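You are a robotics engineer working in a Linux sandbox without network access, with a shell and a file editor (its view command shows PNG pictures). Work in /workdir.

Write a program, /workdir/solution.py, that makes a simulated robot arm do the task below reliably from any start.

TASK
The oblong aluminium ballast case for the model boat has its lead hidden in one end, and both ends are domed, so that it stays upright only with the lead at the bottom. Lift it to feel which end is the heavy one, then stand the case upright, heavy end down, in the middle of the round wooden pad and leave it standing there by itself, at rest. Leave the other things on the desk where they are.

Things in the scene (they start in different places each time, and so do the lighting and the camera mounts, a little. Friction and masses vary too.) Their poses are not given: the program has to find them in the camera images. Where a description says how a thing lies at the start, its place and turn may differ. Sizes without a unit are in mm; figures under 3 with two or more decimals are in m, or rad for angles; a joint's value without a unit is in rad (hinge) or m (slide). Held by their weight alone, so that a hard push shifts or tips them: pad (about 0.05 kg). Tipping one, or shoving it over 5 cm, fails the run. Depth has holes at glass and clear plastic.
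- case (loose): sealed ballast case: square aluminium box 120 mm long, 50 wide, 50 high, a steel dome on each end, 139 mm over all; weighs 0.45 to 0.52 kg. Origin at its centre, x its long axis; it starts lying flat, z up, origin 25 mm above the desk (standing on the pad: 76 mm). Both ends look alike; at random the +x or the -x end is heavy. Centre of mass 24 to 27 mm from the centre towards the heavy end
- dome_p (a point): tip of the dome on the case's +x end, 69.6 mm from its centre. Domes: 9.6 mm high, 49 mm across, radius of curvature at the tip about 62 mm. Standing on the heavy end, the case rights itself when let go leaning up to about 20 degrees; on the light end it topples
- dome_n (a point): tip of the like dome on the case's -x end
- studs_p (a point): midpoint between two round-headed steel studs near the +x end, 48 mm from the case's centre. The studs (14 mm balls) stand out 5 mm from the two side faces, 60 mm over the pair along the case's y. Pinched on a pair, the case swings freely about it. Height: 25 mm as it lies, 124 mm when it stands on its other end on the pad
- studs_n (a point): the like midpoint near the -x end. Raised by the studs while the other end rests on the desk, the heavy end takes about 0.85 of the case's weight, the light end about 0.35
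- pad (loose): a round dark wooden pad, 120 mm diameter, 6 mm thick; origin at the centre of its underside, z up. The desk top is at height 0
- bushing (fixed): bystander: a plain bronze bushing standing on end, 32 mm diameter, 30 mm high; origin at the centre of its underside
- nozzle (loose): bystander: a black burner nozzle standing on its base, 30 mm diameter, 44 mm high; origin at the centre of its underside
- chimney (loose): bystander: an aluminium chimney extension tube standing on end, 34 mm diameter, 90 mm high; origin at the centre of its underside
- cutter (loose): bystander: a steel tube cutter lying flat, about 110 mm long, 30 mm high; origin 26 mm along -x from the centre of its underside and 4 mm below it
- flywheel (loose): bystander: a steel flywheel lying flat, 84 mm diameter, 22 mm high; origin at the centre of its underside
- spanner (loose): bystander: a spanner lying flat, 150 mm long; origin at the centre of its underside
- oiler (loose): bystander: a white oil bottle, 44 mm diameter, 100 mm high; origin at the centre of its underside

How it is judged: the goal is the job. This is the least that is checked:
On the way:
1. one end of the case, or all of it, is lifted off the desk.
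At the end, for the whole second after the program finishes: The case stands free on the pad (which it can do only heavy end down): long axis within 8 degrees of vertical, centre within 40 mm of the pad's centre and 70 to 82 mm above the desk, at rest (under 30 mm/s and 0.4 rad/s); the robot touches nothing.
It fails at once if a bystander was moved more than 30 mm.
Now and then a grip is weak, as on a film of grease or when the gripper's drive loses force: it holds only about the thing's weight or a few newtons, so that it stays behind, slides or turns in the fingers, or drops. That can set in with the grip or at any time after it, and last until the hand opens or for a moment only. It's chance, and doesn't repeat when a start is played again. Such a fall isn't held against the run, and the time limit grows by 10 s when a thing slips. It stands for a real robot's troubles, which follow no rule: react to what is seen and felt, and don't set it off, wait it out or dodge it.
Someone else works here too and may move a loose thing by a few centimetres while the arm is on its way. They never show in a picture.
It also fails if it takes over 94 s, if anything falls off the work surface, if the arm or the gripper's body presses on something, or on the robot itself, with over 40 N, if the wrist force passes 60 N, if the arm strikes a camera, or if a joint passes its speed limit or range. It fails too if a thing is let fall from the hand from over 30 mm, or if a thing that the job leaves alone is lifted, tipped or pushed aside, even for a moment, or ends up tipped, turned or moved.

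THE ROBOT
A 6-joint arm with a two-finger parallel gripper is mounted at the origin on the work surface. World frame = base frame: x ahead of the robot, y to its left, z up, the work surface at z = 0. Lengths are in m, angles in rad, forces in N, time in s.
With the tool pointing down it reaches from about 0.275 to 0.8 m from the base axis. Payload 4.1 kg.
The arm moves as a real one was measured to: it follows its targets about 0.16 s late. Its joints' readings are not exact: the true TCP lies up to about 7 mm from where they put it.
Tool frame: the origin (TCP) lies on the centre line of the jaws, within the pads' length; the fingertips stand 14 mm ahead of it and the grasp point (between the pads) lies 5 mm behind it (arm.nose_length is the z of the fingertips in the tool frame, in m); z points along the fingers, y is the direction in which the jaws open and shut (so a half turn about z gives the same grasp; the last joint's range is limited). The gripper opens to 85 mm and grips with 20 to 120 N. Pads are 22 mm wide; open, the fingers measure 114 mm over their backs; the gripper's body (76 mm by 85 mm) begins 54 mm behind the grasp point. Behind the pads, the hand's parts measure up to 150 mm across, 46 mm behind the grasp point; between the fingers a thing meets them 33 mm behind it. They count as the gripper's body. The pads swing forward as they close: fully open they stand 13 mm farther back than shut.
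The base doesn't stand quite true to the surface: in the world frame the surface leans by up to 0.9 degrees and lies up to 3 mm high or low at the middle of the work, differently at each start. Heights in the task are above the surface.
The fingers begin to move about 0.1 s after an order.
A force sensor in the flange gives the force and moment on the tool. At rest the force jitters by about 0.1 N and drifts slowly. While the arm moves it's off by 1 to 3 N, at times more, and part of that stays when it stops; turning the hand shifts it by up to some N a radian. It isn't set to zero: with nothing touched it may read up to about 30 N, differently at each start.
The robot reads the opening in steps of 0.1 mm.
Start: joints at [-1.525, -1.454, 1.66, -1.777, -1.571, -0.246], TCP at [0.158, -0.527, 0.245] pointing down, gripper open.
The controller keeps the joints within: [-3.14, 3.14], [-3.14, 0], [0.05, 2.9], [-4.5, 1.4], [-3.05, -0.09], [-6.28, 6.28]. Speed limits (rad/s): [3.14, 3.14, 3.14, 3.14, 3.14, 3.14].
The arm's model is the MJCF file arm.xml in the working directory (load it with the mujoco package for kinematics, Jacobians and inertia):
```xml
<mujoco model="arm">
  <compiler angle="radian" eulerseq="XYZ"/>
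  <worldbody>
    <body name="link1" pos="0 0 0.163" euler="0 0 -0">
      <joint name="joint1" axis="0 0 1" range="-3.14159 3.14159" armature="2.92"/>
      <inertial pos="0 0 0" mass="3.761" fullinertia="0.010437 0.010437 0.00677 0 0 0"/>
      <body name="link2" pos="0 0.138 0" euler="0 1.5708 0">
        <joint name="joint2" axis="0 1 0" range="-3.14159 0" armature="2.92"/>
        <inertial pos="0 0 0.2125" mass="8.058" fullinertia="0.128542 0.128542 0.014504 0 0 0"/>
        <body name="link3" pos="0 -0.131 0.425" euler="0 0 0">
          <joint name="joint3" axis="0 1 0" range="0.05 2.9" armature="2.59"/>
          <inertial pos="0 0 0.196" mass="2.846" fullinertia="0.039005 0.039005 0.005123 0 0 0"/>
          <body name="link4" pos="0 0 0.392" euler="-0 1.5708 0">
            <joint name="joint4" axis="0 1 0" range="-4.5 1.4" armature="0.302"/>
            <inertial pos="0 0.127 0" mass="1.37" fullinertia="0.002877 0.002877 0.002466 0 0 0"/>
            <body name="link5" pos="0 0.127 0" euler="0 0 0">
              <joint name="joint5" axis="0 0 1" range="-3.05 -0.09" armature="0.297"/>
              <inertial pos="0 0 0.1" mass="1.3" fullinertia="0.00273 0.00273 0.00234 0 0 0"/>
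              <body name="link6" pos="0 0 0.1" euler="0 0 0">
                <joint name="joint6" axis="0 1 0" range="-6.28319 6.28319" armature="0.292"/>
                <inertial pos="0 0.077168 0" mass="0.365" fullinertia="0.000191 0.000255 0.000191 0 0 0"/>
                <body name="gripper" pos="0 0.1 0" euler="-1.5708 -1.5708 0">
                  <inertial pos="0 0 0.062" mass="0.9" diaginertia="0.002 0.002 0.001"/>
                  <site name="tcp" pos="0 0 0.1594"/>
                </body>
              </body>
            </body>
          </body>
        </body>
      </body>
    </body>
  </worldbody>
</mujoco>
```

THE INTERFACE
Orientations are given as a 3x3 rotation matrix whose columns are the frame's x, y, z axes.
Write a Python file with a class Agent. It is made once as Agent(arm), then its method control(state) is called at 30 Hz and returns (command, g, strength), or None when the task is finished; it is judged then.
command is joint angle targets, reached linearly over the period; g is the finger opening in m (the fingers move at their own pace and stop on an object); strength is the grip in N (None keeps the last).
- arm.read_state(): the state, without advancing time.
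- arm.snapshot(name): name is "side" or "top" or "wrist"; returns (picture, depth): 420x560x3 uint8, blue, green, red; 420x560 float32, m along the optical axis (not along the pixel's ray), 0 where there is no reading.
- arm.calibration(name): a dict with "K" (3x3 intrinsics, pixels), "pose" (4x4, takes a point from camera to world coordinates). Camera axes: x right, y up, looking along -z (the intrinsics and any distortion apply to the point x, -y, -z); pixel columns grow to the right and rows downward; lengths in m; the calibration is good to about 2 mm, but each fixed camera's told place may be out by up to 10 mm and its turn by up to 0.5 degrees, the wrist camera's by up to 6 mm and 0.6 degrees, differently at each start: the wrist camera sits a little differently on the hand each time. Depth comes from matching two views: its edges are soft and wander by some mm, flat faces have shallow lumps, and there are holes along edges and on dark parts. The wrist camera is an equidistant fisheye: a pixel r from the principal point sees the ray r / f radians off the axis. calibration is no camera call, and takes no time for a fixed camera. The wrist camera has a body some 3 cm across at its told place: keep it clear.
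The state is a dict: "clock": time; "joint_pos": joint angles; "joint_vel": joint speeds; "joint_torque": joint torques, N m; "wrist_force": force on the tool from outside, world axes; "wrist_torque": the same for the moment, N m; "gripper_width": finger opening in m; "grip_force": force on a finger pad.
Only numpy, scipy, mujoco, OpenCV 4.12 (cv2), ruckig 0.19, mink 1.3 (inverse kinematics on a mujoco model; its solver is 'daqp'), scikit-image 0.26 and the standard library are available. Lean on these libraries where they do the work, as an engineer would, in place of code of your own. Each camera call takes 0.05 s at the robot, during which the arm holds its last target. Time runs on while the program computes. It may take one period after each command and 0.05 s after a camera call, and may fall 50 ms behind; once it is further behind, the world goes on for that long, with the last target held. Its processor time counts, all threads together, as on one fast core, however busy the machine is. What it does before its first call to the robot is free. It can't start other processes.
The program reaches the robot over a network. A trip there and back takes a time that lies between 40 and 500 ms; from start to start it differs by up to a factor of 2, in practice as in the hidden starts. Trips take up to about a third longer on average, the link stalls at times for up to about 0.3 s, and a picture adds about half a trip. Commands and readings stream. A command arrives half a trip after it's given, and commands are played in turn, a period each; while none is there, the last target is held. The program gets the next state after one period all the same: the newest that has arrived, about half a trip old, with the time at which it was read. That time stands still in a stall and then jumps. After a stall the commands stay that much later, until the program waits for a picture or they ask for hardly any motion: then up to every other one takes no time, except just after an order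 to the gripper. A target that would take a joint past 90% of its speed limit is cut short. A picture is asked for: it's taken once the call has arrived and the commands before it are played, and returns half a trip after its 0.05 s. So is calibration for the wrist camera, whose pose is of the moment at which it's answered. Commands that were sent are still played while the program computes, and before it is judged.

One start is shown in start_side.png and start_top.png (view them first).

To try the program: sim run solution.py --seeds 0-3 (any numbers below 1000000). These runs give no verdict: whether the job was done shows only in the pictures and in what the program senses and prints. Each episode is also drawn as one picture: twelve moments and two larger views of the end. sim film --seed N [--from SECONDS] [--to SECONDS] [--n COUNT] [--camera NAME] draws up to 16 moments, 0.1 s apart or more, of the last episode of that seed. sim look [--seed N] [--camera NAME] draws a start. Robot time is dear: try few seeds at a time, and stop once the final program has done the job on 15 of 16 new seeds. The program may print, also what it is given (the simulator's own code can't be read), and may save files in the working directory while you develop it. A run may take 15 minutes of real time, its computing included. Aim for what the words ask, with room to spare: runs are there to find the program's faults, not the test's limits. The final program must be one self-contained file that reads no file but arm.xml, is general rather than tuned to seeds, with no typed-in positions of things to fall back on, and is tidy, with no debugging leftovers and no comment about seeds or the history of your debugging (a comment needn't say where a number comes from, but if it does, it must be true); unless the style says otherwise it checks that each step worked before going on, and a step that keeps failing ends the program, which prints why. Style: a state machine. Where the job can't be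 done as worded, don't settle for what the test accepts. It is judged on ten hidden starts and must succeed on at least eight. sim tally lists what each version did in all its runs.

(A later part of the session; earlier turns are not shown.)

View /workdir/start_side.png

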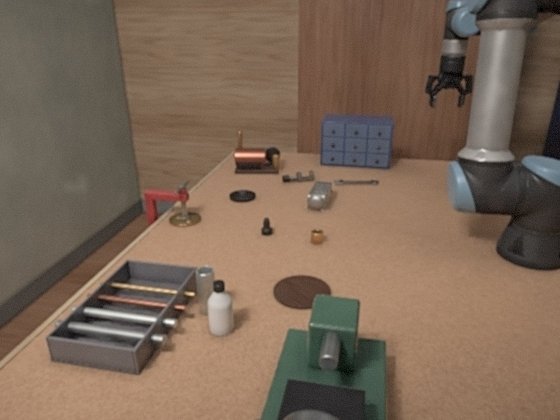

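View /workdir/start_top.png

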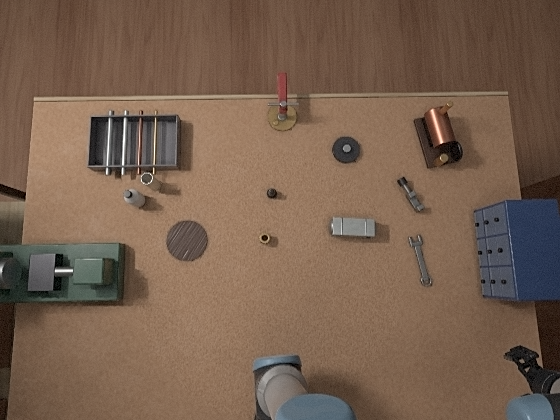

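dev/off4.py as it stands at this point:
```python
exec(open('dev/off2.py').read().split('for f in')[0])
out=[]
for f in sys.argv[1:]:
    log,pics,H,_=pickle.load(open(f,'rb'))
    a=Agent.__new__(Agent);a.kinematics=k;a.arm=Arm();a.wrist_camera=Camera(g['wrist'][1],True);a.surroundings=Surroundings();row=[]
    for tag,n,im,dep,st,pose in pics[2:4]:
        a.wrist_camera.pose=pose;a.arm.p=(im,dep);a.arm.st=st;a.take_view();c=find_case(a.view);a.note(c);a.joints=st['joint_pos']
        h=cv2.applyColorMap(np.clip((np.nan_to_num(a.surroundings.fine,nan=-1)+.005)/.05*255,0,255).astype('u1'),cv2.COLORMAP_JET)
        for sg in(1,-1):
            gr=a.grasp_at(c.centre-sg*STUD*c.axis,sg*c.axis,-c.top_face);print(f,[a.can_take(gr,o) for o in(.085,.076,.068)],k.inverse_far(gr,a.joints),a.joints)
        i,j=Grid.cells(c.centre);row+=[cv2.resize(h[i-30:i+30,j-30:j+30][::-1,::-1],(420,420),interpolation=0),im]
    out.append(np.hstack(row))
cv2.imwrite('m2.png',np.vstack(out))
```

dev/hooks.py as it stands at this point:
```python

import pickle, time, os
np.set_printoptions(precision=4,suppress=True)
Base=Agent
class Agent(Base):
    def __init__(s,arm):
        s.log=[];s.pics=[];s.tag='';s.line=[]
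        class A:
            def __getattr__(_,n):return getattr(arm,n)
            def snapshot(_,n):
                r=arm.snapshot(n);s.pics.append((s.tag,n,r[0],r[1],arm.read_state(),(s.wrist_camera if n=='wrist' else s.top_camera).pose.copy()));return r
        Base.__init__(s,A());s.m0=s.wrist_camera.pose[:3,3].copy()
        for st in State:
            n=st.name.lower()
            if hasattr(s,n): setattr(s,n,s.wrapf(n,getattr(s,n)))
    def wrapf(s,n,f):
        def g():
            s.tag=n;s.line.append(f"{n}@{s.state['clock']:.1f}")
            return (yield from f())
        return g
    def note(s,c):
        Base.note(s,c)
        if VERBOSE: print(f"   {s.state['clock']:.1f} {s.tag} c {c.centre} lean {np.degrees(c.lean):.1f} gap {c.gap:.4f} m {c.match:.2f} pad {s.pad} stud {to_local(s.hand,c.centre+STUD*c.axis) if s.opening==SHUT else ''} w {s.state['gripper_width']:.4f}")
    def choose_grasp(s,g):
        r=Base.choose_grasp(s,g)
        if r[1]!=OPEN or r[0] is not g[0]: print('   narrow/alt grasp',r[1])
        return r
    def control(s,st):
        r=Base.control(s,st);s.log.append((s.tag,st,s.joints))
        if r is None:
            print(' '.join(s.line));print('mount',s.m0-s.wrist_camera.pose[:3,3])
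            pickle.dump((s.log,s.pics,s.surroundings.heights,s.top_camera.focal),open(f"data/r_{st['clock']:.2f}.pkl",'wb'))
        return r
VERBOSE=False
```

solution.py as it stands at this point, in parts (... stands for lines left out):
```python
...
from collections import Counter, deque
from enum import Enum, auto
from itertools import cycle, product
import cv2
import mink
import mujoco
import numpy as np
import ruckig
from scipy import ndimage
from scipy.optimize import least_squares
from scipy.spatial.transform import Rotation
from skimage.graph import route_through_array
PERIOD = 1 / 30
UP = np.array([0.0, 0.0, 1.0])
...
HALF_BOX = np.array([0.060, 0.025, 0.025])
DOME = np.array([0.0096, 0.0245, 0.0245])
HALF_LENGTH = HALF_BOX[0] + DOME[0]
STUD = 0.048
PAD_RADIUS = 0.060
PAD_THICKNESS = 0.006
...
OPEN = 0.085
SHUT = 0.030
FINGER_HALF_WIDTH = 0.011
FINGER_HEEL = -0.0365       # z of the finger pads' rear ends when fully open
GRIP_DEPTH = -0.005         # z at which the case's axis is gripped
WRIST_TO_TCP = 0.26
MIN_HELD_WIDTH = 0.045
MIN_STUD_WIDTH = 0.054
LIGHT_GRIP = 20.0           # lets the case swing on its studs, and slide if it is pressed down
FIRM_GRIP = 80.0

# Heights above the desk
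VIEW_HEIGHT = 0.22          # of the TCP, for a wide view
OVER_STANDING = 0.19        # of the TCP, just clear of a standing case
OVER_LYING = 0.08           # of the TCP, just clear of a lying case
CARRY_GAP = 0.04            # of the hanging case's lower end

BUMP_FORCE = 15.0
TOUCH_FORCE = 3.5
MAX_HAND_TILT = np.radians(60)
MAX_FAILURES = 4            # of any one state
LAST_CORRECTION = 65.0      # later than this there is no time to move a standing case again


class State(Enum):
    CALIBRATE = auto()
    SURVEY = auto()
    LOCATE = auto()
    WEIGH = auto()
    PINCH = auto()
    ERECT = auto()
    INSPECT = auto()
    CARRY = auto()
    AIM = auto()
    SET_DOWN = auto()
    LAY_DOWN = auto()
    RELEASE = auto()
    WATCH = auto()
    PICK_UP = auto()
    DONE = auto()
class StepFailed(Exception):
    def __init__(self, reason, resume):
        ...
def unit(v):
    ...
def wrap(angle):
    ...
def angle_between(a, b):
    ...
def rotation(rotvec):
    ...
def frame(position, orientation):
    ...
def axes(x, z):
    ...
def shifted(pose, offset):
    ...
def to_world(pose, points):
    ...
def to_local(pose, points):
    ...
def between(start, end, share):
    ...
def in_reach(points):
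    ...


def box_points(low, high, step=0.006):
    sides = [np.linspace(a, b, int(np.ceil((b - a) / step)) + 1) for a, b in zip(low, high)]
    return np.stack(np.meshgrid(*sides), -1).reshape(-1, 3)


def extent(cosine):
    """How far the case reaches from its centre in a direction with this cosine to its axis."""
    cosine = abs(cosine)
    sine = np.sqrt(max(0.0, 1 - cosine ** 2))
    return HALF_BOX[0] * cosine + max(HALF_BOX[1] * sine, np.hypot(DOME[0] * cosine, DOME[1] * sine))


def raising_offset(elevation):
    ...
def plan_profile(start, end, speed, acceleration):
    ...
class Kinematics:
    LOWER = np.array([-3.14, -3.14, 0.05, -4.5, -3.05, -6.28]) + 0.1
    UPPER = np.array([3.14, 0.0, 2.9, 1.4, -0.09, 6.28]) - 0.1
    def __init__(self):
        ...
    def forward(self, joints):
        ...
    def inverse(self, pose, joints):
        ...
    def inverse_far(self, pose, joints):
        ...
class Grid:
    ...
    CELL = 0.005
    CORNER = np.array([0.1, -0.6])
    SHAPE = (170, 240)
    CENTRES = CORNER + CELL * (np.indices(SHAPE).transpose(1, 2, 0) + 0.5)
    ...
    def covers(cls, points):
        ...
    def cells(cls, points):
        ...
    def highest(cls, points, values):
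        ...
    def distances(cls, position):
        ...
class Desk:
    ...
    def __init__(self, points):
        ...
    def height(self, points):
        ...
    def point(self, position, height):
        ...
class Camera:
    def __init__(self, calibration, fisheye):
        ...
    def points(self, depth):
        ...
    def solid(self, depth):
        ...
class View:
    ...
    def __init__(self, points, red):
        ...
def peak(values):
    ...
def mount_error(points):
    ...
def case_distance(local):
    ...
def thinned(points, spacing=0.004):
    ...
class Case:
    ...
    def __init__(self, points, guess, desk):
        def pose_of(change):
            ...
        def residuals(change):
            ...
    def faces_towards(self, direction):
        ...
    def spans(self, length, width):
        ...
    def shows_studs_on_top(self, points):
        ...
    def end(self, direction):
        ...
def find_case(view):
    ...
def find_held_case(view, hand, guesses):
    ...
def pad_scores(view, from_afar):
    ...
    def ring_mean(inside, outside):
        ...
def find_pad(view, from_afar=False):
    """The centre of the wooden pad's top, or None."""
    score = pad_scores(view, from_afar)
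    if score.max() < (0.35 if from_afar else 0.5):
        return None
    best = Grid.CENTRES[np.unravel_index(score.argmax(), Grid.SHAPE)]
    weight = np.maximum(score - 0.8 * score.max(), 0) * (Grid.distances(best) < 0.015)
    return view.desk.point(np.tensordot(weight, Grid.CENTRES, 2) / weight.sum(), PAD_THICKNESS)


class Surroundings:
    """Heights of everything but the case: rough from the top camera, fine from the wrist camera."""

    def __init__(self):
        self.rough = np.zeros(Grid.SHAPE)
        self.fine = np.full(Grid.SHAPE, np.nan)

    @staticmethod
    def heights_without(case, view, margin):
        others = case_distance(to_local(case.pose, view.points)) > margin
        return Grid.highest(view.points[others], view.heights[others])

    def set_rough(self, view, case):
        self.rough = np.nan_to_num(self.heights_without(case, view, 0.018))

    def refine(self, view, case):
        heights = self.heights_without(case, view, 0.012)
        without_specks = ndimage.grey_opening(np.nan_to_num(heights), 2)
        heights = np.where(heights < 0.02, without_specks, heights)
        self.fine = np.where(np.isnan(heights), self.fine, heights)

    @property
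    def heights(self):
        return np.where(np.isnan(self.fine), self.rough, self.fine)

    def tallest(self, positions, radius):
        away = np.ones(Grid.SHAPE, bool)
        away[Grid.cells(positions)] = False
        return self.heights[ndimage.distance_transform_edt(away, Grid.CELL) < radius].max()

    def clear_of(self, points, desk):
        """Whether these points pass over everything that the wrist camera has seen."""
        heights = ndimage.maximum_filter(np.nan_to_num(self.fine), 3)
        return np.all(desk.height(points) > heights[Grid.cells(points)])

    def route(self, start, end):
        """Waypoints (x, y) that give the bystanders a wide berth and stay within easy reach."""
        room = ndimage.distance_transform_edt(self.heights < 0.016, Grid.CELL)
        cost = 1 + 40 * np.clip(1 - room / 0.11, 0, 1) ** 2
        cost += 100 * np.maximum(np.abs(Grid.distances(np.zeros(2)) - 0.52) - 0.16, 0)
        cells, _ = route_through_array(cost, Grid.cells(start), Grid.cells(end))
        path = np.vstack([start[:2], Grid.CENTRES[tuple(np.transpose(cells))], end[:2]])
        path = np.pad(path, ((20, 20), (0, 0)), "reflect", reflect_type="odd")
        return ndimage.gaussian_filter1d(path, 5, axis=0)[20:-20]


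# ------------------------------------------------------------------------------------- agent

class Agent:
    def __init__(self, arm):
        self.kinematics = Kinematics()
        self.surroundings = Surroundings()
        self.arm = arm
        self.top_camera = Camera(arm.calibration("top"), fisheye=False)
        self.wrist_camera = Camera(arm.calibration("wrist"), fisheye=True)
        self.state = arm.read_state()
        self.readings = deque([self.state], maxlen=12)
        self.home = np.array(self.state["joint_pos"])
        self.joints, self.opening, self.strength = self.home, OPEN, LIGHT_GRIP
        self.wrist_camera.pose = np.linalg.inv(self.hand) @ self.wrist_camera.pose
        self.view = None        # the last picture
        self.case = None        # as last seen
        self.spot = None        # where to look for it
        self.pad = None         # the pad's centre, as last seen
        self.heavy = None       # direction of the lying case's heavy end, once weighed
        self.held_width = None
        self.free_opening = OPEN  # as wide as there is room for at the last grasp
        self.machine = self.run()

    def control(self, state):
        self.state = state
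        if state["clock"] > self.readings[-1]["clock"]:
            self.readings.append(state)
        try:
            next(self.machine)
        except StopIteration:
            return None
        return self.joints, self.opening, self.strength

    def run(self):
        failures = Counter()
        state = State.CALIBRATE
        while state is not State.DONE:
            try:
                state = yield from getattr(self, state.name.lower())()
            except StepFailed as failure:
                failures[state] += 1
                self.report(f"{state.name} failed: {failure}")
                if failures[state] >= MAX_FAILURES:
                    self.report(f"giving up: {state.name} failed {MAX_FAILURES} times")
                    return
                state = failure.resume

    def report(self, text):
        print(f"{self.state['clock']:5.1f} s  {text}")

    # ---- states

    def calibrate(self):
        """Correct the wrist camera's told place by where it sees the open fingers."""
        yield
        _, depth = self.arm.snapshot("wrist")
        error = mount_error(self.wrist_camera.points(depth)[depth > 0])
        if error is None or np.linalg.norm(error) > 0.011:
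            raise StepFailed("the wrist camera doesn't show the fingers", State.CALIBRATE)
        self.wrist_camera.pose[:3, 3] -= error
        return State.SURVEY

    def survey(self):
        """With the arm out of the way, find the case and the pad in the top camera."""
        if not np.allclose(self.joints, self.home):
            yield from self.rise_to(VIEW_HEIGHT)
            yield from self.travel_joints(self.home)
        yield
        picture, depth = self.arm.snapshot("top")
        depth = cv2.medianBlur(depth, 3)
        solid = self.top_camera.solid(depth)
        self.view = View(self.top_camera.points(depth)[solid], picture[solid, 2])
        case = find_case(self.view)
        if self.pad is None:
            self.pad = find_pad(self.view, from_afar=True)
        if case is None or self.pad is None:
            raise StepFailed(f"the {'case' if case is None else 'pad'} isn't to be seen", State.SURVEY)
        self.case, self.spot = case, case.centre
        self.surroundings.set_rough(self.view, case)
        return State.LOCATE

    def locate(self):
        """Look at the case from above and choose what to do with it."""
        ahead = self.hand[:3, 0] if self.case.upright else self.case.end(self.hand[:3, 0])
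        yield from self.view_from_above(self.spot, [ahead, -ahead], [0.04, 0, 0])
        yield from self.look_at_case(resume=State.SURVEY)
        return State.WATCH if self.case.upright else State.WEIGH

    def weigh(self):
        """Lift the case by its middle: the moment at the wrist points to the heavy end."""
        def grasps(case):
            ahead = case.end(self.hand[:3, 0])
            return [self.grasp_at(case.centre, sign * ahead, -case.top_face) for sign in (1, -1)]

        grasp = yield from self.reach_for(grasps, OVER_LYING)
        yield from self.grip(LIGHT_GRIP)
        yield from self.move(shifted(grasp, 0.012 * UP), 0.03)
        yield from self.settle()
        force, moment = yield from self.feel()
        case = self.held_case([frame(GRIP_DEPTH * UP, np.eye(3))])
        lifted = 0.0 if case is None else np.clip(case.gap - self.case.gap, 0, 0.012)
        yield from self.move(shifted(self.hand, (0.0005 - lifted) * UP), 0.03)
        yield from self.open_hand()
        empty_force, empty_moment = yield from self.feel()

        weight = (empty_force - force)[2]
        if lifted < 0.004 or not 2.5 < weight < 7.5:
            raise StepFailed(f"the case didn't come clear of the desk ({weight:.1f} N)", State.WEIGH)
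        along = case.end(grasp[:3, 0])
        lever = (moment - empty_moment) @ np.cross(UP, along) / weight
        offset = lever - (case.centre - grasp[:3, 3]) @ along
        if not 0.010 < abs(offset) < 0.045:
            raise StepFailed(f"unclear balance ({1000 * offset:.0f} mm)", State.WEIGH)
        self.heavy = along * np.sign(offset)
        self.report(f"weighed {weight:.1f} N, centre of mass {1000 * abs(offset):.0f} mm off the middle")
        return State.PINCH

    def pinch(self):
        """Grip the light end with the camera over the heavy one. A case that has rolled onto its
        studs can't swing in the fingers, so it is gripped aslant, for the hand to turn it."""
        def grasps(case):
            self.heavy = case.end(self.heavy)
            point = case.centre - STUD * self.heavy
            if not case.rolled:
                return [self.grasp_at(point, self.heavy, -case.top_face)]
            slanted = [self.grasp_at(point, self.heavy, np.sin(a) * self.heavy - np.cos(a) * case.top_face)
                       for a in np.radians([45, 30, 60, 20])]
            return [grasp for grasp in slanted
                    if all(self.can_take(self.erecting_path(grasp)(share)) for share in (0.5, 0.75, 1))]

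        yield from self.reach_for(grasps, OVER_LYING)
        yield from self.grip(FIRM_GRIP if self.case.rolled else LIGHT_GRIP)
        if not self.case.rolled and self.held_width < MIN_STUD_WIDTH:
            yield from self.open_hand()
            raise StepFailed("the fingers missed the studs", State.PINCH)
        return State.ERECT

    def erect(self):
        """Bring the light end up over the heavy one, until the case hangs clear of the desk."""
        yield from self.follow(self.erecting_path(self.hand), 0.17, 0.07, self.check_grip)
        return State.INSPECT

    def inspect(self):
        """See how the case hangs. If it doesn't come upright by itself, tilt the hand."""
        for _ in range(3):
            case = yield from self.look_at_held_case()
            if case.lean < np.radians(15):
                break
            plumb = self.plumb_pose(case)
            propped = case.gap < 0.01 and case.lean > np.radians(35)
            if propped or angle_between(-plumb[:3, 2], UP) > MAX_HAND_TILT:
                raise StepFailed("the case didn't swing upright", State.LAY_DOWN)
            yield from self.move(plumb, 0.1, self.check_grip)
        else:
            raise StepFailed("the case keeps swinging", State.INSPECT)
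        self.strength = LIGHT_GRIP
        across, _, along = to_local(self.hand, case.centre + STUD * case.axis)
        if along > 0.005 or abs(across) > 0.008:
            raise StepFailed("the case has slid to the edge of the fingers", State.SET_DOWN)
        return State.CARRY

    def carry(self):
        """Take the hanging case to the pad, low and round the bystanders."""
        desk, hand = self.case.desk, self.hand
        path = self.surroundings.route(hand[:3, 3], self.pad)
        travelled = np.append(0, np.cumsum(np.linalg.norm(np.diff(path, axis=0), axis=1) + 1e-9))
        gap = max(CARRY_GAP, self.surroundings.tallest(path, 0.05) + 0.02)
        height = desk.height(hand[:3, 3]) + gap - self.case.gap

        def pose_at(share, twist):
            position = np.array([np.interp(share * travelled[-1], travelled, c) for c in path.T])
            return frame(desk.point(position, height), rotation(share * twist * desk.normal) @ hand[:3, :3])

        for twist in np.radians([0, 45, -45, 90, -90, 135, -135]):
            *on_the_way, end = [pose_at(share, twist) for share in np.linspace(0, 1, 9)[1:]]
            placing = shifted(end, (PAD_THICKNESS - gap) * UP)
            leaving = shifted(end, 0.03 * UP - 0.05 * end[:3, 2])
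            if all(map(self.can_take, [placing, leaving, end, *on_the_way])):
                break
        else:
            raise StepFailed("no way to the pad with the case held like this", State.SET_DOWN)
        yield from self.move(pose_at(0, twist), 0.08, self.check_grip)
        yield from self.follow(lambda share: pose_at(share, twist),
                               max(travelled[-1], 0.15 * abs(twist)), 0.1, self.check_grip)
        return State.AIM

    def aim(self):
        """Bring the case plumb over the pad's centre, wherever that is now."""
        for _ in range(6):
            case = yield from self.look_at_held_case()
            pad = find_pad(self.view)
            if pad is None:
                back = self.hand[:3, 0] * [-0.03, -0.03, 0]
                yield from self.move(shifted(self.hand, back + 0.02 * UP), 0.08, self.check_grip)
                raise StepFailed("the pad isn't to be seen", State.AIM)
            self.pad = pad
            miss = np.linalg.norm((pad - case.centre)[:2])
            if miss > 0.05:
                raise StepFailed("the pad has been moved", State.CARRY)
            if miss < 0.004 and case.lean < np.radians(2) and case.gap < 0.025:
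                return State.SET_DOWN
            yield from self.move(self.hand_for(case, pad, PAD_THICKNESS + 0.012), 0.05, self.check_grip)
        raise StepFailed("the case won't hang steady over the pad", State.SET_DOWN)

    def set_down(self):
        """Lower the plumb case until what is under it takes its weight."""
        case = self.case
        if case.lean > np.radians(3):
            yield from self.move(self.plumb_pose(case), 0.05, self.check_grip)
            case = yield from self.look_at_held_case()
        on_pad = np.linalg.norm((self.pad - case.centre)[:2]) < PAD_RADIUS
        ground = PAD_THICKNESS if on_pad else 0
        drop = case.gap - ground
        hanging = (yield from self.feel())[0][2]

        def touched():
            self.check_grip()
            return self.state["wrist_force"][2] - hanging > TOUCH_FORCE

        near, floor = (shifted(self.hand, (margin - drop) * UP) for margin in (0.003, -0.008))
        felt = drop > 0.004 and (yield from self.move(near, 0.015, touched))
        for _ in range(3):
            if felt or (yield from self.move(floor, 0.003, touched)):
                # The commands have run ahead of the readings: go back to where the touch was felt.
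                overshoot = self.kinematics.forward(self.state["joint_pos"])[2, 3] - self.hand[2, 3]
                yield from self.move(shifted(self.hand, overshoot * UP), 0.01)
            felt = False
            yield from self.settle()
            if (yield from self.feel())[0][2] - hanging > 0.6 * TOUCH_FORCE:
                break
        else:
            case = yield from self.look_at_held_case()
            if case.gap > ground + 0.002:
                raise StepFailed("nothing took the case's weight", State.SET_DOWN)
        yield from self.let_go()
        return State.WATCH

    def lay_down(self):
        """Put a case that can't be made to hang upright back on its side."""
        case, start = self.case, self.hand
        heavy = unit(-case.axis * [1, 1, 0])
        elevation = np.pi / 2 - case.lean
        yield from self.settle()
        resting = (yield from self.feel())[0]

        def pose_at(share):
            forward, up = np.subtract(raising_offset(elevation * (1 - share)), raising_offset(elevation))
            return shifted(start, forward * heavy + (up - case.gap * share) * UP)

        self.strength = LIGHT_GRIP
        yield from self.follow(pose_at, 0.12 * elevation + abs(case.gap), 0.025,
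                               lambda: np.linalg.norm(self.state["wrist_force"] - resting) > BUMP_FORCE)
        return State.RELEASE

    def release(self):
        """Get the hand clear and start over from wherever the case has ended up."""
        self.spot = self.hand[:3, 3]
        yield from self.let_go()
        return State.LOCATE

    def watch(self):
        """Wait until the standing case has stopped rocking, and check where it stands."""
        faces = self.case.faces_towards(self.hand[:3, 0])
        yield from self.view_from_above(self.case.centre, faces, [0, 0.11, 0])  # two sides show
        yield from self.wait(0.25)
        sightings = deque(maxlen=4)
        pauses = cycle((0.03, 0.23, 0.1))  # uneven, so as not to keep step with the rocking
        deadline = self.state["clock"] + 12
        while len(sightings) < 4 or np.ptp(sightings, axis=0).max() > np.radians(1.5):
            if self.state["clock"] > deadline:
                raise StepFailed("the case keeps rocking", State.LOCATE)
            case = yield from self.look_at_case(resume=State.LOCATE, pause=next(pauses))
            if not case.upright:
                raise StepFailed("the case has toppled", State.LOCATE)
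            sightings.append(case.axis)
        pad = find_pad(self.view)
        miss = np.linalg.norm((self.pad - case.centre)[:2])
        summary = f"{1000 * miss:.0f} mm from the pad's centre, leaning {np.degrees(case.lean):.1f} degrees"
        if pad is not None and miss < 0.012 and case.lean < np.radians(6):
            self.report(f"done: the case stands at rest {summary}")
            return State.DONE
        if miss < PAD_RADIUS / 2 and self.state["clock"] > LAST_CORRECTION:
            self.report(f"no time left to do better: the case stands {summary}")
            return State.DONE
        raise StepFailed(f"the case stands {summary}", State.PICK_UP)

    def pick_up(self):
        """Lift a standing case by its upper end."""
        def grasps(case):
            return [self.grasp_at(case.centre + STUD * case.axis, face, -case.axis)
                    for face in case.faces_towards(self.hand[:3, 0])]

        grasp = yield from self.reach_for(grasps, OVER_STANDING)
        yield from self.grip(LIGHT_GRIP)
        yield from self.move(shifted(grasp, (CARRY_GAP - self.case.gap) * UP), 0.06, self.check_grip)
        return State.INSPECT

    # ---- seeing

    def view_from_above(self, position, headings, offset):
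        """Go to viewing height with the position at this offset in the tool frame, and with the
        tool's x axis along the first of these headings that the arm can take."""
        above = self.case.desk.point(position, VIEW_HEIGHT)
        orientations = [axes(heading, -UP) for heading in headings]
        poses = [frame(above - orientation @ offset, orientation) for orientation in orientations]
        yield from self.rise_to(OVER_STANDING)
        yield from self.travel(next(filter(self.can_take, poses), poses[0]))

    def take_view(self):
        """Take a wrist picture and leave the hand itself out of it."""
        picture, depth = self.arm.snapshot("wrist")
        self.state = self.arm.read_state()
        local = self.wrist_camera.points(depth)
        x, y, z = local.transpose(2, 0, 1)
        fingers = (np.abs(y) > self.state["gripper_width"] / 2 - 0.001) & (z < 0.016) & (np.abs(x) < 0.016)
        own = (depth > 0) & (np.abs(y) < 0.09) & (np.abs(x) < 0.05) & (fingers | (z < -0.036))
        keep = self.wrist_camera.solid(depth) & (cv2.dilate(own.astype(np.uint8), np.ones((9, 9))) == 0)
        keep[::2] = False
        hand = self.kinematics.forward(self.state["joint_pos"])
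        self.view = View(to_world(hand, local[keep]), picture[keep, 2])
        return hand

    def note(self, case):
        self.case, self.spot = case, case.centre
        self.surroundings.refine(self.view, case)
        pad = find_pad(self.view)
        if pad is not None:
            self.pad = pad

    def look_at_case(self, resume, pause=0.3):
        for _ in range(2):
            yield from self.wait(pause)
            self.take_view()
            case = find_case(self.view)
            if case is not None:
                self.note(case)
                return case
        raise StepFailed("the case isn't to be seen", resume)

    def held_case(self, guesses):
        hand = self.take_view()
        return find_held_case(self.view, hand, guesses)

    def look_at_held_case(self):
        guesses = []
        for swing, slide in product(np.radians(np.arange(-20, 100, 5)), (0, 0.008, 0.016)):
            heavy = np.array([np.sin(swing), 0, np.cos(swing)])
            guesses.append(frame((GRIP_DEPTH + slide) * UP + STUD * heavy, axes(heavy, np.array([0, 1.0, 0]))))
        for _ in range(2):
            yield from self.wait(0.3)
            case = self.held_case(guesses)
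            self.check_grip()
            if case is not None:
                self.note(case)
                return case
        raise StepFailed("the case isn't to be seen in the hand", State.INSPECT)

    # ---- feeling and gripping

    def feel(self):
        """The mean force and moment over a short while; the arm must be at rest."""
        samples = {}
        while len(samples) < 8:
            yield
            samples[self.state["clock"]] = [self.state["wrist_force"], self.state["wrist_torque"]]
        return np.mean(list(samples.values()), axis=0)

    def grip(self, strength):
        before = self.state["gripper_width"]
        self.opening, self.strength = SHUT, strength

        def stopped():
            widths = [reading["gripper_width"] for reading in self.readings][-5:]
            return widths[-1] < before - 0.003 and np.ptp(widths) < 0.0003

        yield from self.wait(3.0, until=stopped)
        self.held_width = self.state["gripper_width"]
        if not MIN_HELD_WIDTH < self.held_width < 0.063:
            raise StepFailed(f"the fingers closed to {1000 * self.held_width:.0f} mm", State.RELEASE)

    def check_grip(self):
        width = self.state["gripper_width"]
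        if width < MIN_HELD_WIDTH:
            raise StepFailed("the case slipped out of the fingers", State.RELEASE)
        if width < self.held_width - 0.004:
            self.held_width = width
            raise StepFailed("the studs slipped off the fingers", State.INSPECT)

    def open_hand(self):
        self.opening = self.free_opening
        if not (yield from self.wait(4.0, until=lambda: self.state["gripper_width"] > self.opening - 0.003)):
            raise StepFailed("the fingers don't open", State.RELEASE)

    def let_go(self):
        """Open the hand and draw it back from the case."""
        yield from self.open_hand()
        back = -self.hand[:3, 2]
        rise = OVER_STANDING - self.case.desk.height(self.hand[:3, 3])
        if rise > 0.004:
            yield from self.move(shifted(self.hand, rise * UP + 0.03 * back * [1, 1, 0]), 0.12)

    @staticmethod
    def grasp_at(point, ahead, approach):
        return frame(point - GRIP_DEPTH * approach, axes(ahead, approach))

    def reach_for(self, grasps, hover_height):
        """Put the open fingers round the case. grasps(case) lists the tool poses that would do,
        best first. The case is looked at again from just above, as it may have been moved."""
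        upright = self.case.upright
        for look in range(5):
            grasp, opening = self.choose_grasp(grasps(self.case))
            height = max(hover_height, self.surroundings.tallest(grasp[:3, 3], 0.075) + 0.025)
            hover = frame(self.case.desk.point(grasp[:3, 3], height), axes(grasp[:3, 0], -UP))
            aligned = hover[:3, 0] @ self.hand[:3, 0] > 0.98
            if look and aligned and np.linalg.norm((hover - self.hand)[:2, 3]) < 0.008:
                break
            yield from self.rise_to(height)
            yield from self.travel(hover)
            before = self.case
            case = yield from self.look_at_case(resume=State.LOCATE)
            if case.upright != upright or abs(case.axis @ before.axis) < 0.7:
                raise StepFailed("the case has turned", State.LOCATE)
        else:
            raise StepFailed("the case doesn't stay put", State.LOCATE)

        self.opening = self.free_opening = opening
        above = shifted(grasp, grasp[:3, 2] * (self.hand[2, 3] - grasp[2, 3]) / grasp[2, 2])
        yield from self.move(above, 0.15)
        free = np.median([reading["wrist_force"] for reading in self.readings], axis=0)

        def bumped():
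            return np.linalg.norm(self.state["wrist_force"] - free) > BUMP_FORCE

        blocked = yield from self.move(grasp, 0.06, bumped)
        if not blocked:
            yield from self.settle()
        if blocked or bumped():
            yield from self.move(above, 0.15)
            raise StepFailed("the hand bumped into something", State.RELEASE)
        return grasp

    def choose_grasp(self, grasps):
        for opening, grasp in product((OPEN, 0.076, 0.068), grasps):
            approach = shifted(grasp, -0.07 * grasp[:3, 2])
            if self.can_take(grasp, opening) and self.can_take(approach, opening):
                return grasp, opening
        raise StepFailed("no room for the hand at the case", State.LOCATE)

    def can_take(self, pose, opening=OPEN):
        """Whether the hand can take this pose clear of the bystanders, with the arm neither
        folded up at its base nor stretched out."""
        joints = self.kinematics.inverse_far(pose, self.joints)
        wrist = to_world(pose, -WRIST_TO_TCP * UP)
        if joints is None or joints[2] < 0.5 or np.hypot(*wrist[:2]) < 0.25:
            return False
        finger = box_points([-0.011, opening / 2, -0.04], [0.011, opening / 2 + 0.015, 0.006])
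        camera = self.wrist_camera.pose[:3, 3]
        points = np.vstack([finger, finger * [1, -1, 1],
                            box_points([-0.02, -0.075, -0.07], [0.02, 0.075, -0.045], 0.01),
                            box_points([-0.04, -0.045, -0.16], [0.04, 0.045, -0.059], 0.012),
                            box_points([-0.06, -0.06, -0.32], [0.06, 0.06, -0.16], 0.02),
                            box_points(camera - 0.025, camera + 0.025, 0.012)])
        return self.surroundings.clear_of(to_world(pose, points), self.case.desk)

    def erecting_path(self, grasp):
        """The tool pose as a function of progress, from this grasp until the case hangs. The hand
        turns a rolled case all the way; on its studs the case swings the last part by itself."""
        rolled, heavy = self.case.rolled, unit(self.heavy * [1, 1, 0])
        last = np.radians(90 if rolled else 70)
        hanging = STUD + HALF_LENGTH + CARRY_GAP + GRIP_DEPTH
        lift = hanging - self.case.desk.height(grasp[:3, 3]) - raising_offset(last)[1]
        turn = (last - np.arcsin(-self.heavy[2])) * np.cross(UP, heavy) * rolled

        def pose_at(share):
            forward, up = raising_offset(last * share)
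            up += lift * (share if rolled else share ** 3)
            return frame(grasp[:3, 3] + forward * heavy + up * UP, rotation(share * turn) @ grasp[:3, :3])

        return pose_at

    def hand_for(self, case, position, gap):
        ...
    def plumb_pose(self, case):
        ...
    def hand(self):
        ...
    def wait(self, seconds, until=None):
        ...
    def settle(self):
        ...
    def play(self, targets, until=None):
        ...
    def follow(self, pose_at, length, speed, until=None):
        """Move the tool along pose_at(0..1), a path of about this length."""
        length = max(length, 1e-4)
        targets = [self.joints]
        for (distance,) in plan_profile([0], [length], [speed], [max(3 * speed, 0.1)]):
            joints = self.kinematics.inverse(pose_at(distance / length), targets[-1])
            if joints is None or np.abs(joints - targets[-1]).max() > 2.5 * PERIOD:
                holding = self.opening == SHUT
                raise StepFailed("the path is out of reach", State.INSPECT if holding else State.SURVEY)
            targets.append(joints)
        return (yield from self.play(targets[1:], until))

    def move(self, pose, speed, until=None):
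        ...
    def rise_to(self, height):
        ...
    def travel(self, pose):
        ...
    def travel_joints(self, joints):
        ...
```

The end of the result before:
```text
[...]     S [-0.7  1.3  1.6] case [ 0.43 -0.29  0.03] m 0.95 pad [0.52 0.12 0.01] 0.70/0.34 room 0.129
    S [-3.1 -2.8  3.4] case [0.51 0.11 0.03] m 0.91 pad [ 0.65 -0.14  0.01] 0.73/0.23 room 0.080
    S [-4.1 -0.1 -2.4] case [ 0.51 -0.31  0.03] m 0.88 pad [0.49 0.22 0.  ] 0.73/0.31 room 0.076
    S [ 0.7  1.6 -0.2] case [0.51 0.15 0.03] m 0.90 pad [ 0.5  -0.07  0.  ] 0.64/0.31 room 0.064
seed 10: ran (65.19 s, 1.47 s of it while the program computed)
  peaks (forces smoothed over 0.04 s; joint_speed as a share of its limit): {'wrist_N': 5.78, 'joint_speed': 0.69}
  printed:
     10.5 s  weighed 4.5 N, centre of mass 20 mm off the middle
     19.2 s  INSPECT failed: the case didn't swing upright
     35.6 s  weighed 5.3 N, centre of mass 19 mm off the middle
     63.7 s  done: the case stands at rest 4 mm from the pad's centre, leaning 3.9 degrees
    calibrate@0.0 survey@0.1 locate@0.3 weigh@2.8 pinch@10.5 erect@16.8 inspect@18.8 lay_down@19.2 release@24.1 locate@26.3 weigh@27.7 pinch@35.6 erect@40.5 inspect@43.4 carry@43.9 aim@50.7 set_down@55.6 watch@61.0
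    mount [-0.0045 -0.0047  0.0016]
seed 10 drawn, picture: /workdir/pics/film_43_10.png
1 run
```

```bash
cd /workdir; rm -f data/r_*; cat >> dev/hooks.py <<'E'
_route=Surroundings.route
def route(s,a,b):
    p=_route(s,a,b);room=ndimage.distance_transform_edt(s.heights<0.016,Grid.CELL)
    print('   route len %.2f minroom %.3f tallest %.3f'%(np.linalg.norm(np.diff(p,axis=0),axis=1).sum(),room[Grid.cells(p)].min(),s.tallest(p,.05)));return p
Surroundings.route=route
E
cat solution.py dev/hooks.py > dev/t.py; sim run dev/t.py --seeds 24,27,28,29
```

```text
seed 24: ran (41.5 s, 1.22 s of it while the program computed)
  peaks (forces smoothed over 0.04 s; joint_speed as a share of its limit): {'wrist_N': 5.34, 'joint_speed': 0.43}; upsets: ['pad was moved 35 mm at 1.8 s']
  printed:
     11.2 s  weighed 5.0 N, centre of mass 20 mm off the middle
       route len 0.71 minroom 0.090 tallest 0.009
     40.0 s  done: the case stands at rest 0 mm from the pad's centre, leaning 4.0 degrees
    calibrate@0.1 survey@0.1 locate@0.3 weigh@3.3 pinch@11.2 erect@16.0 inspect@18.9 carry@19.4 aim@27.5 set_down@31.4 watch@36.6
    mount [ 0.0033 -0.0055  0.0008]
seed 27: ran (43.58 s, 0.71 s of it while the program computed)
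  peaks (forces smoothed over 0.04 s; joint_speed as a share of its limit): {'wrist_N': 4.71, 'joint_speed': 0.35}; upsets: ['pad was moved 32 mm at 1.7 s']
  printed:
     11.2 s  weighed 4.1 N, centre of mass 20 mm off the middle
     11.2 s  PINCH failed: no room for the hand at the case
     21.6 s  weighed 5.5 N, centre of mass 26 mm off the middle
     21.6 s  PINCH failed: no room for the hand at the case
     31.9 s  weighed 4.7 N, centre of mass 25 mm off the middle
     31.9 s  PINCH failed: no room for the hand at the case
     42.2 s  weighed 4.0 N, centre of mass 26 mm off the middle
     42.2 s  PINCH failed: no room for the hand at the case
     42.2 s  giving up: PINCH failed 4 times
    calibrate@0.0 survey@0.1 locate@0.2 weigh@3.4 pinch@11.2 locate@11.2 weigh@13.9 pinch@21.6 locate@21.6 weigh@24.3 pinch@31.9 locate@31.9 weigh@34.6 pinch@42.2
    mount [-0.0011  0.0022  0.0014]
seed 28: ran (42.49 s, 1.62 s of it while the program computed)
  peaks (forces smoothed over 0.04 s; joint_speed as a share of its limit): {'wrist_N': 7.9, 'joint_speed': 0.7}
  printed:
     10.4 s  weighed 5.2 N, centre of mass 25 mm off the middle
       route len 0.53 minroom 0.095 tallest 0.011
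     41.0 s  done: the case stands at rest 3 mm from the pad's centre, leaning 3.8 degrees
    calibrate@0.0 survey@0.1 locate@0.2 weigh@2.7 pinch@10.4 erect@16.7 inspect@19.6 carry@20.1 aim@26.2 set_down@31.2 watch@36.0
    mount [ 0.0009 -0.0039  0.0022]
seed 29: ran (38.93 s, 1.62 s of it while the program computed)
  peaks (forces smoothed over 0.04 s; joint_speed as a share of its limit): {'wrist_N': 5.44, 'joint_speed': 0.69}
  printed:
     10.4 s  weighed 5.5 N, centre of mass 16 mm off the middle
       route len 0.31 minroom 0.075 tallest 0.008
     37.5 s  done: the case stands at rest 5 mm from the pad's centre, leaning 3.6 degrees
    calibrate@0.0 survey@0.1 locate@0.2 weigh@2.7 pinch@10.4 erect@16.7 inspect@19.6 carry@20.0 aim@24.1 set_down@27.5 watch@32.7
    mount [-0.0043 -0.0005 -0.0042]
seed 24 drawn, picture: /workdir/pics/film_47_24.png
seed 27 drawn, picture: /workdir/pics/film_47_27.png
seed 28 drawn, picture: /workdir/pics/film_47_28.png
seed 29 drawn, picture: /workdir/pics/film_47_29.png
4 run
```

```bash
cd /workdir; python dev/off4.py data/r_42*
```

View /workdir/m2.png

```text
data/r_42.21.pkl [np.False_, np.False_, np.False_] [ 0.372 -0.946  1.55  -2.181 -1.576  1.351] [ 0.363 -1.116  1.269 -1.723 -1.571  1.305]
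data/r_42.21.pkl [np.True_, np.True_, np.True_] [ 0.236 -0.929  1.518 -2.167 -1.575 -1.927] [ 0.363 -1.116  1.269 -1.723 -1.571  1.305]
data/r_42.21.pkl [np.True_, np.True_, np.True_] [ 0.236 -0.924  1.509 -2.158 -1.572 -1.944] [ 0.301 -1.011  1.478 -2.038 -1.571  1.28 ]
data/r_42.21.pkl [np.False_, np.False_, np.False_] [ 0.371 -0.945  1.547 -2.175 -1.573  1.332] [ 0.301 -1.011  1.478 -2.038 -1.571  1.28 ]
```

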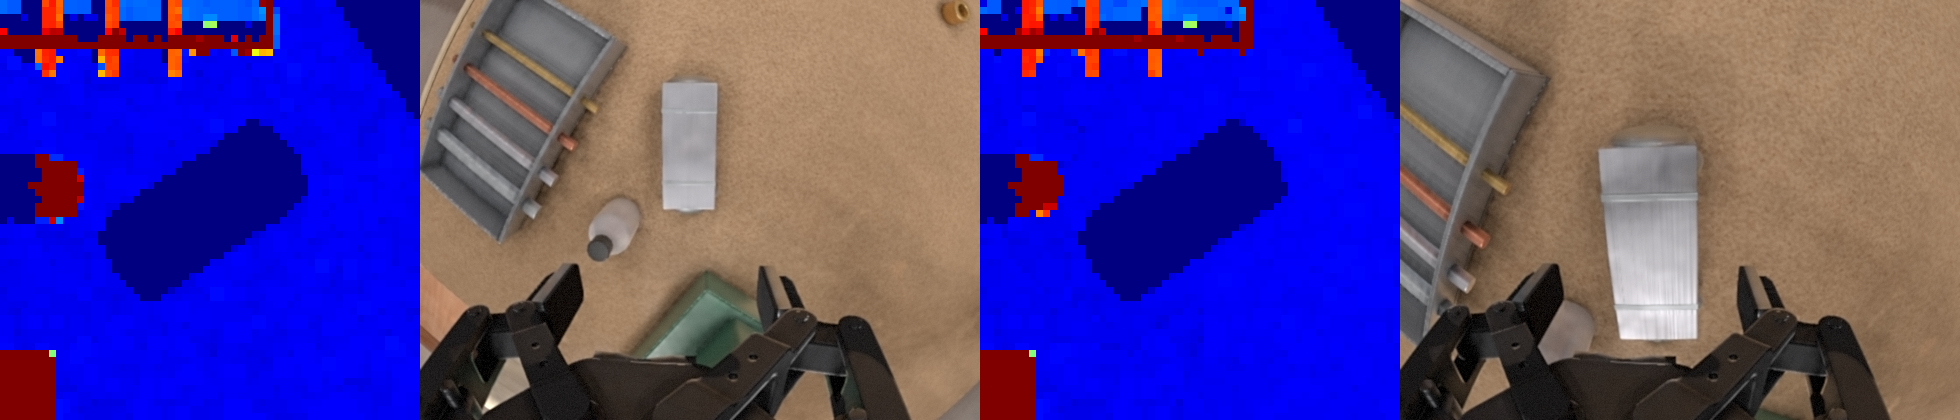

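```bash
cd /workdir; python - <<'E'
s=open('solution.py').read()
def rep(a,b):
    global s
    assert s.count(a)==1,(s.count(a),a)
    s=s.replace(a,b)
def block(a,b,new):
    global s
    i=s.index(a);j=s.index(b,i);s=s[:i]+new+s[j:]
rep("    PINCH = auto()\n","    MAKE_ROOM = auto()\n    PINCH = auto()\n")
rep("CARRY_GAP = 0.04 ","WEIGH_GAP = 0.012           # of the case when it is held by its middle\nCARRY_GAP = 0.04 ")
block("        def grasps(case):\n            ahead = case.end","        empty_force, empty_moment",'''        grasp = yield from self.reach_for(self.middle_grasps, OVER_LYING)
        yield from self.grip(LIGHT_GRIP)
        yield from self.move(shifted(grasp, WEIGH_GAP * UP), 0.03)
        yield from self.settle()
        force, moment = yield from self.feel()
        case, lifted = yield from self.put_back(grasp)
''')
block("    def pinch(self):","        yield from self.grip(FIRM_GRIP if",'''    def make_room(self):
        """Shift the lying case to the nearest place where its light end can be gripped."""
        grasp = yield from self.reach_for(self.middle_grasps, OVER_LYING)
        offset = self.way_to_room(grasp)
        yield from self.grip(LIGHT_GRIP)
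        yield from self.move(shifted(grasp, WEIGH_GAP * UP), 0.03)
        yield from self.move(shifted(self.hand, offset), 0.06, lambda: not self.holding())
        yield from self.settle()
        case, _ = yield from self.put_back(grasp)
        if case is None:
            raise StepFailed("the case was lost on the way", State.RELEASE)
        self.note(case)
        return State.PINCH

    def pinch(self):
        """Grip the case's light end."""
        yield from self.reach_for(self.end_grasps, OVER_LYING, if_crowded=State.MAKE_ROOM)
        self.heavy = self.case.end(self.heavy)
''')
rep("""    def check_grip(self):
        width = self.state["gripper_width"]
        if width < MIN_HELD_WIDTH:
""","""    def holding(self):
        return self.state["gripper_width"] > MIN_HELD_WIDTH

    def check_grip(self):
        width = self.state["gripper_width"]
        if not self.holding():
""")
rep("""                holding = self.opening == SHUT
                raise StepFailed("the path is out of reach", State.INSPECT if holding else State.SURVEY)
""","""                resume = State.INSPECT if self.opening == SHUT else State.SURVEY
                raise StepFailed("the path is out of reach", resume)
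""")
rep("    def let_go(self):",'''    def put_back(self, grasp):
        """Lower a case held by its middle, no farther than it is seen to be clear of the desk, and
        open the hand. Returns the case as it was seen in the hand and how far it was lifted."""
        case = self.held_case([np.linalg.inv(grasp) @ self.case.pose])
        lifted = 0.0 if case is None else np.clip(case.gap - self.case.gap, 0, WEIGH_GAP)
        yield from self.move(shifted(self.hand, (0.0005 - lifted) * UP), 0.03)
        yield from self.open_hand()
        return case, lifted

    def let_go(self):''')
block("    @staticmethod\n    def grasp_at","    def reach_for(","")
rep("def reach_for(self, grasps, hover_height):","def reach_for(self, grasps, hover_height, if_crowded=State.LOCATE):")
rep("""            grasp, opening = self.choose_grasp(grasps(self.case))
""","""            grasp, opening = self.choose_grasp(grasps())
            if grasp is None:
                raise StepFailed("no room for the hand at the case", if_crowded)
""")
rep("grasps(case) lists the tool poses","grasps() lists the tool poses")
block("        def grasps(case):\n            return [self.grasp_at(case.centre + STUD","        yield from self.grip(LIGHT_GRIP)\n        yield from self.move(shifted(grasp, (CARRY","        grasp = yield from self.reach_for(self.top_grasps, OVER_STANDING)\n")
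block("    def choose_grasp(","    def can_take(",'''    # ---- planning

    def middle_grasps(self):
        case = self.case
        ahead = case.end(self.hand[:3, 0])
        return [grasp_at(case.centre + shift * ahead, sign * ahead, -case.top_face)
                for shift, sign in product((0, 0.015, -0.015), (1, -1))]

    def end_grasps(self, offset=0.0):
        """At the light end, with the camera over the heavy one. A case that has rolled onto its
        studs can't swing in the fingers, so it is gripped aslant, for the hand to turn it."""
        case, heavy = self.case, self.case.end(self.heavy)
        point = case.centre - STUD * heavy + offset
        if not case.rolled:
            return [grasp_at(point, heavy, -case.top_face)]
        slanted = [grasp_at(point, heavy, np.sin(slant) * heavy - np.cos(slant) * case.top_face)
                   for slant in np.radians([45, 30, 60])]
        return [grasp for grasp in slanted
                if all(self.can_take(self.erecting_path(grasp)(share)) for share in (0.5, 0.75, 1))]

    def top_grasps(self):
        case = self.case
        return [grasp_at(case.centre + STUD * case.axis, face, -case.axis)
                for face in case.faces_towards(self.hand[:3, 0])]

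    def choose_grasp(self, grasps):
        """The first grasp that there is room for and its opening, or (None, None)."""
        for opening, grasp in product((OPEN, 0.076, 0.068), grasps):
            approach = shifted(grasp, -0.07 * grasp[:3, 2])
            if self.can_take(grasp, opening) and self.can_take(approach, opening):
                return grasp, opening
        return None, None

    def way_to_room(self, grasp):
        """The shortest shift over bare desk that leaves the case's light end free, with a margin."""
        case = self.case
        footprint = to_world(frame(case.centre, axes(case.axis, UP)),
                             box_points([-0.082, -0.04, 0], [0.082, 0.04, 0]))
        for distance, turn in product((0.04, 0.08, 0.14), np.radians(np.arange(0, 360, 30))):
            target = case.centre + distance * np.array([np.cos(turn), np.sin(turn), 0])
            offset = case.desk.point(target, case.desk.height(case.centre)) - case.centre
            steps = [share * offset for share in (0.25, 0.5, 0.75, 1)]
            swept = np.vstack([footprint + step for step in steps])
            swept = swept[case_distance(to_local(case.pose, swept)) > 0.02]
            if (self.surroundings.bare(swept)
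                    and all(self.can_take(shifted(grasp, step), self.free_opening) for step in steps)
                    and all(self.choose_grasp(self.end_grasps(share * offset))[1] == OPEN
                            for share in (0.75, 1))):
                return offset
        raise StepFailed("no clear place to shift the case to", State.RELEASE)

''')
rep("def extent(cosine):",'''def grasp_at(point, ahead, approach):
    """The tool pose that grips this point, with its z along approach and its x towards ahead."""
    return frame(point - GRIP_DEPTH * approach, axes(ahead, approach))


def extent(cosine):''')
rep("""        self.rough = np.nan_to_num(self.heights_without(case, view, 0.018))
""","""        heights = self.heights_without(case, view, 0.018)
        self.rough = np.where(heights > 0.012, heights, 0)
""")
rep("    def clear_of(self",'''    def bare(self, points):
        return np.all(self.heights[Grid.cells(points)] < 0.005)

    def clear_of(self''')
rep("""        rolled, heavy = self.case.rolled, unit(self.heavy * [1, 1, 0])
""","""        rolled, axis = self.case.rolled, self.case.end(self.heavy)
        heavy = unit(axis * [1, 1, 0])
""");rep("np.arcsin(-self.heavy[2])","np.arcsin(-axis[2])")
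rep("        self.heavy = self.case.end(self.heavy)\n","")
open('solution.py','w').write(s)
h=open('dev/hooks.py').read()
h=h.replace("if r[1]!=OPEN or r[0] is not g[0]:","if r[0] is not None and (r[1]!=OPEN or r[0] is not g[0]):")
open('dev/hooks.py','w').write(h)
E
rm -f data/r_*; cat solution.py dev/hooks.py > dev/t.py; sim run dev/t.py --seeds 27
# off-centre weighing (worst side either way) and a rolled case near the base
(sed 's/product((0, 0.015, -0.015), (1, -1))/product((-0.015,), (1, -1))/' solution.py; cat dev/hooks.py dev/topple.py; echo ANG=38) > dev/c.py; sim run dev/c.py --seeds 25
```

```text
seed 27: ran (47.63 s, 1.17 s of it while the program computed)
  peaks (forces smoothed over 0.04 s; joint_speed as a share of its limit): {'wrist_N': 5.35, 'joint_speed': 0.35}; upsets: ['pad was moved 32 mm at 1.7 s']
  printed:
     11.2 s  weighed 4.0 N, centre of mass 21 mm off the middle
     11.2 s  PINCH failed: no room for the hand at the case
       route len 0.59 minroom 0.060 tallest 0.002
     46.2 s  done: the case stands at rest 1 mm from the pad's centre, leaning 4.1 degrees
    calibrate@0.0 survey@0.1 locate@0.2 weigh@3.4 pinch@11.2 make_room@11.2 pinch@19.6 erect@24.4 inspect@27.3 carry@27.7 aim@34.6 set_down@38.6 watch@43.9
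    mount [-0.0011  0.0022  0.0014]
seed 27 drawn, picture: /workdir/pics/film_48_27.png
1 run
seed 25: ran (75.48 s, 2.3 s of it while the program computed)
  peaks (forces smoothed over 0.04 s; joint_speed as a share of its limit): {'wrist_N': 8.51, 'joint_speed': 0.67}
  printed:
     10.4 s  weighed 4.7 N, centre of mass 19 mm off the middle
       INJECT topple
     33.6 s  weighed 5.4 N, centre of mass 17 mm off the middle
     33.6 s  PINCH failed: no room for the hand at the case
       narrow/alt grasp 0.085
       narrow/alt grasp 0.085
       narrow/alt grasp 0.085
       narrow/alt grasp 0.085
       route len 0.52 minroom 0.098 tallest 0.007
     74.0 s  done: the case stands at rest 5 mm from the pad's centre, leaning 3.6 degrees
    calibrate@0.0 survey@0.1 locate@0.3 weigh@2.4 pinch@10.4 erect@15.1 inspect@18.0 carry@18.5 release@21.9 locate@23.5 weigh@25.3 pinch@33.6 make_room@33.6 pinch@42.8 erect@48.8 inspect@51.7 carry@52.2 aim@58.4 set_down@60.5 watch@66.1
    mount [-0.0037 -0.0046 -0.002 ]
seed 25 drawn, picture: /workdir/pics/film_49_25.png
1 run
```

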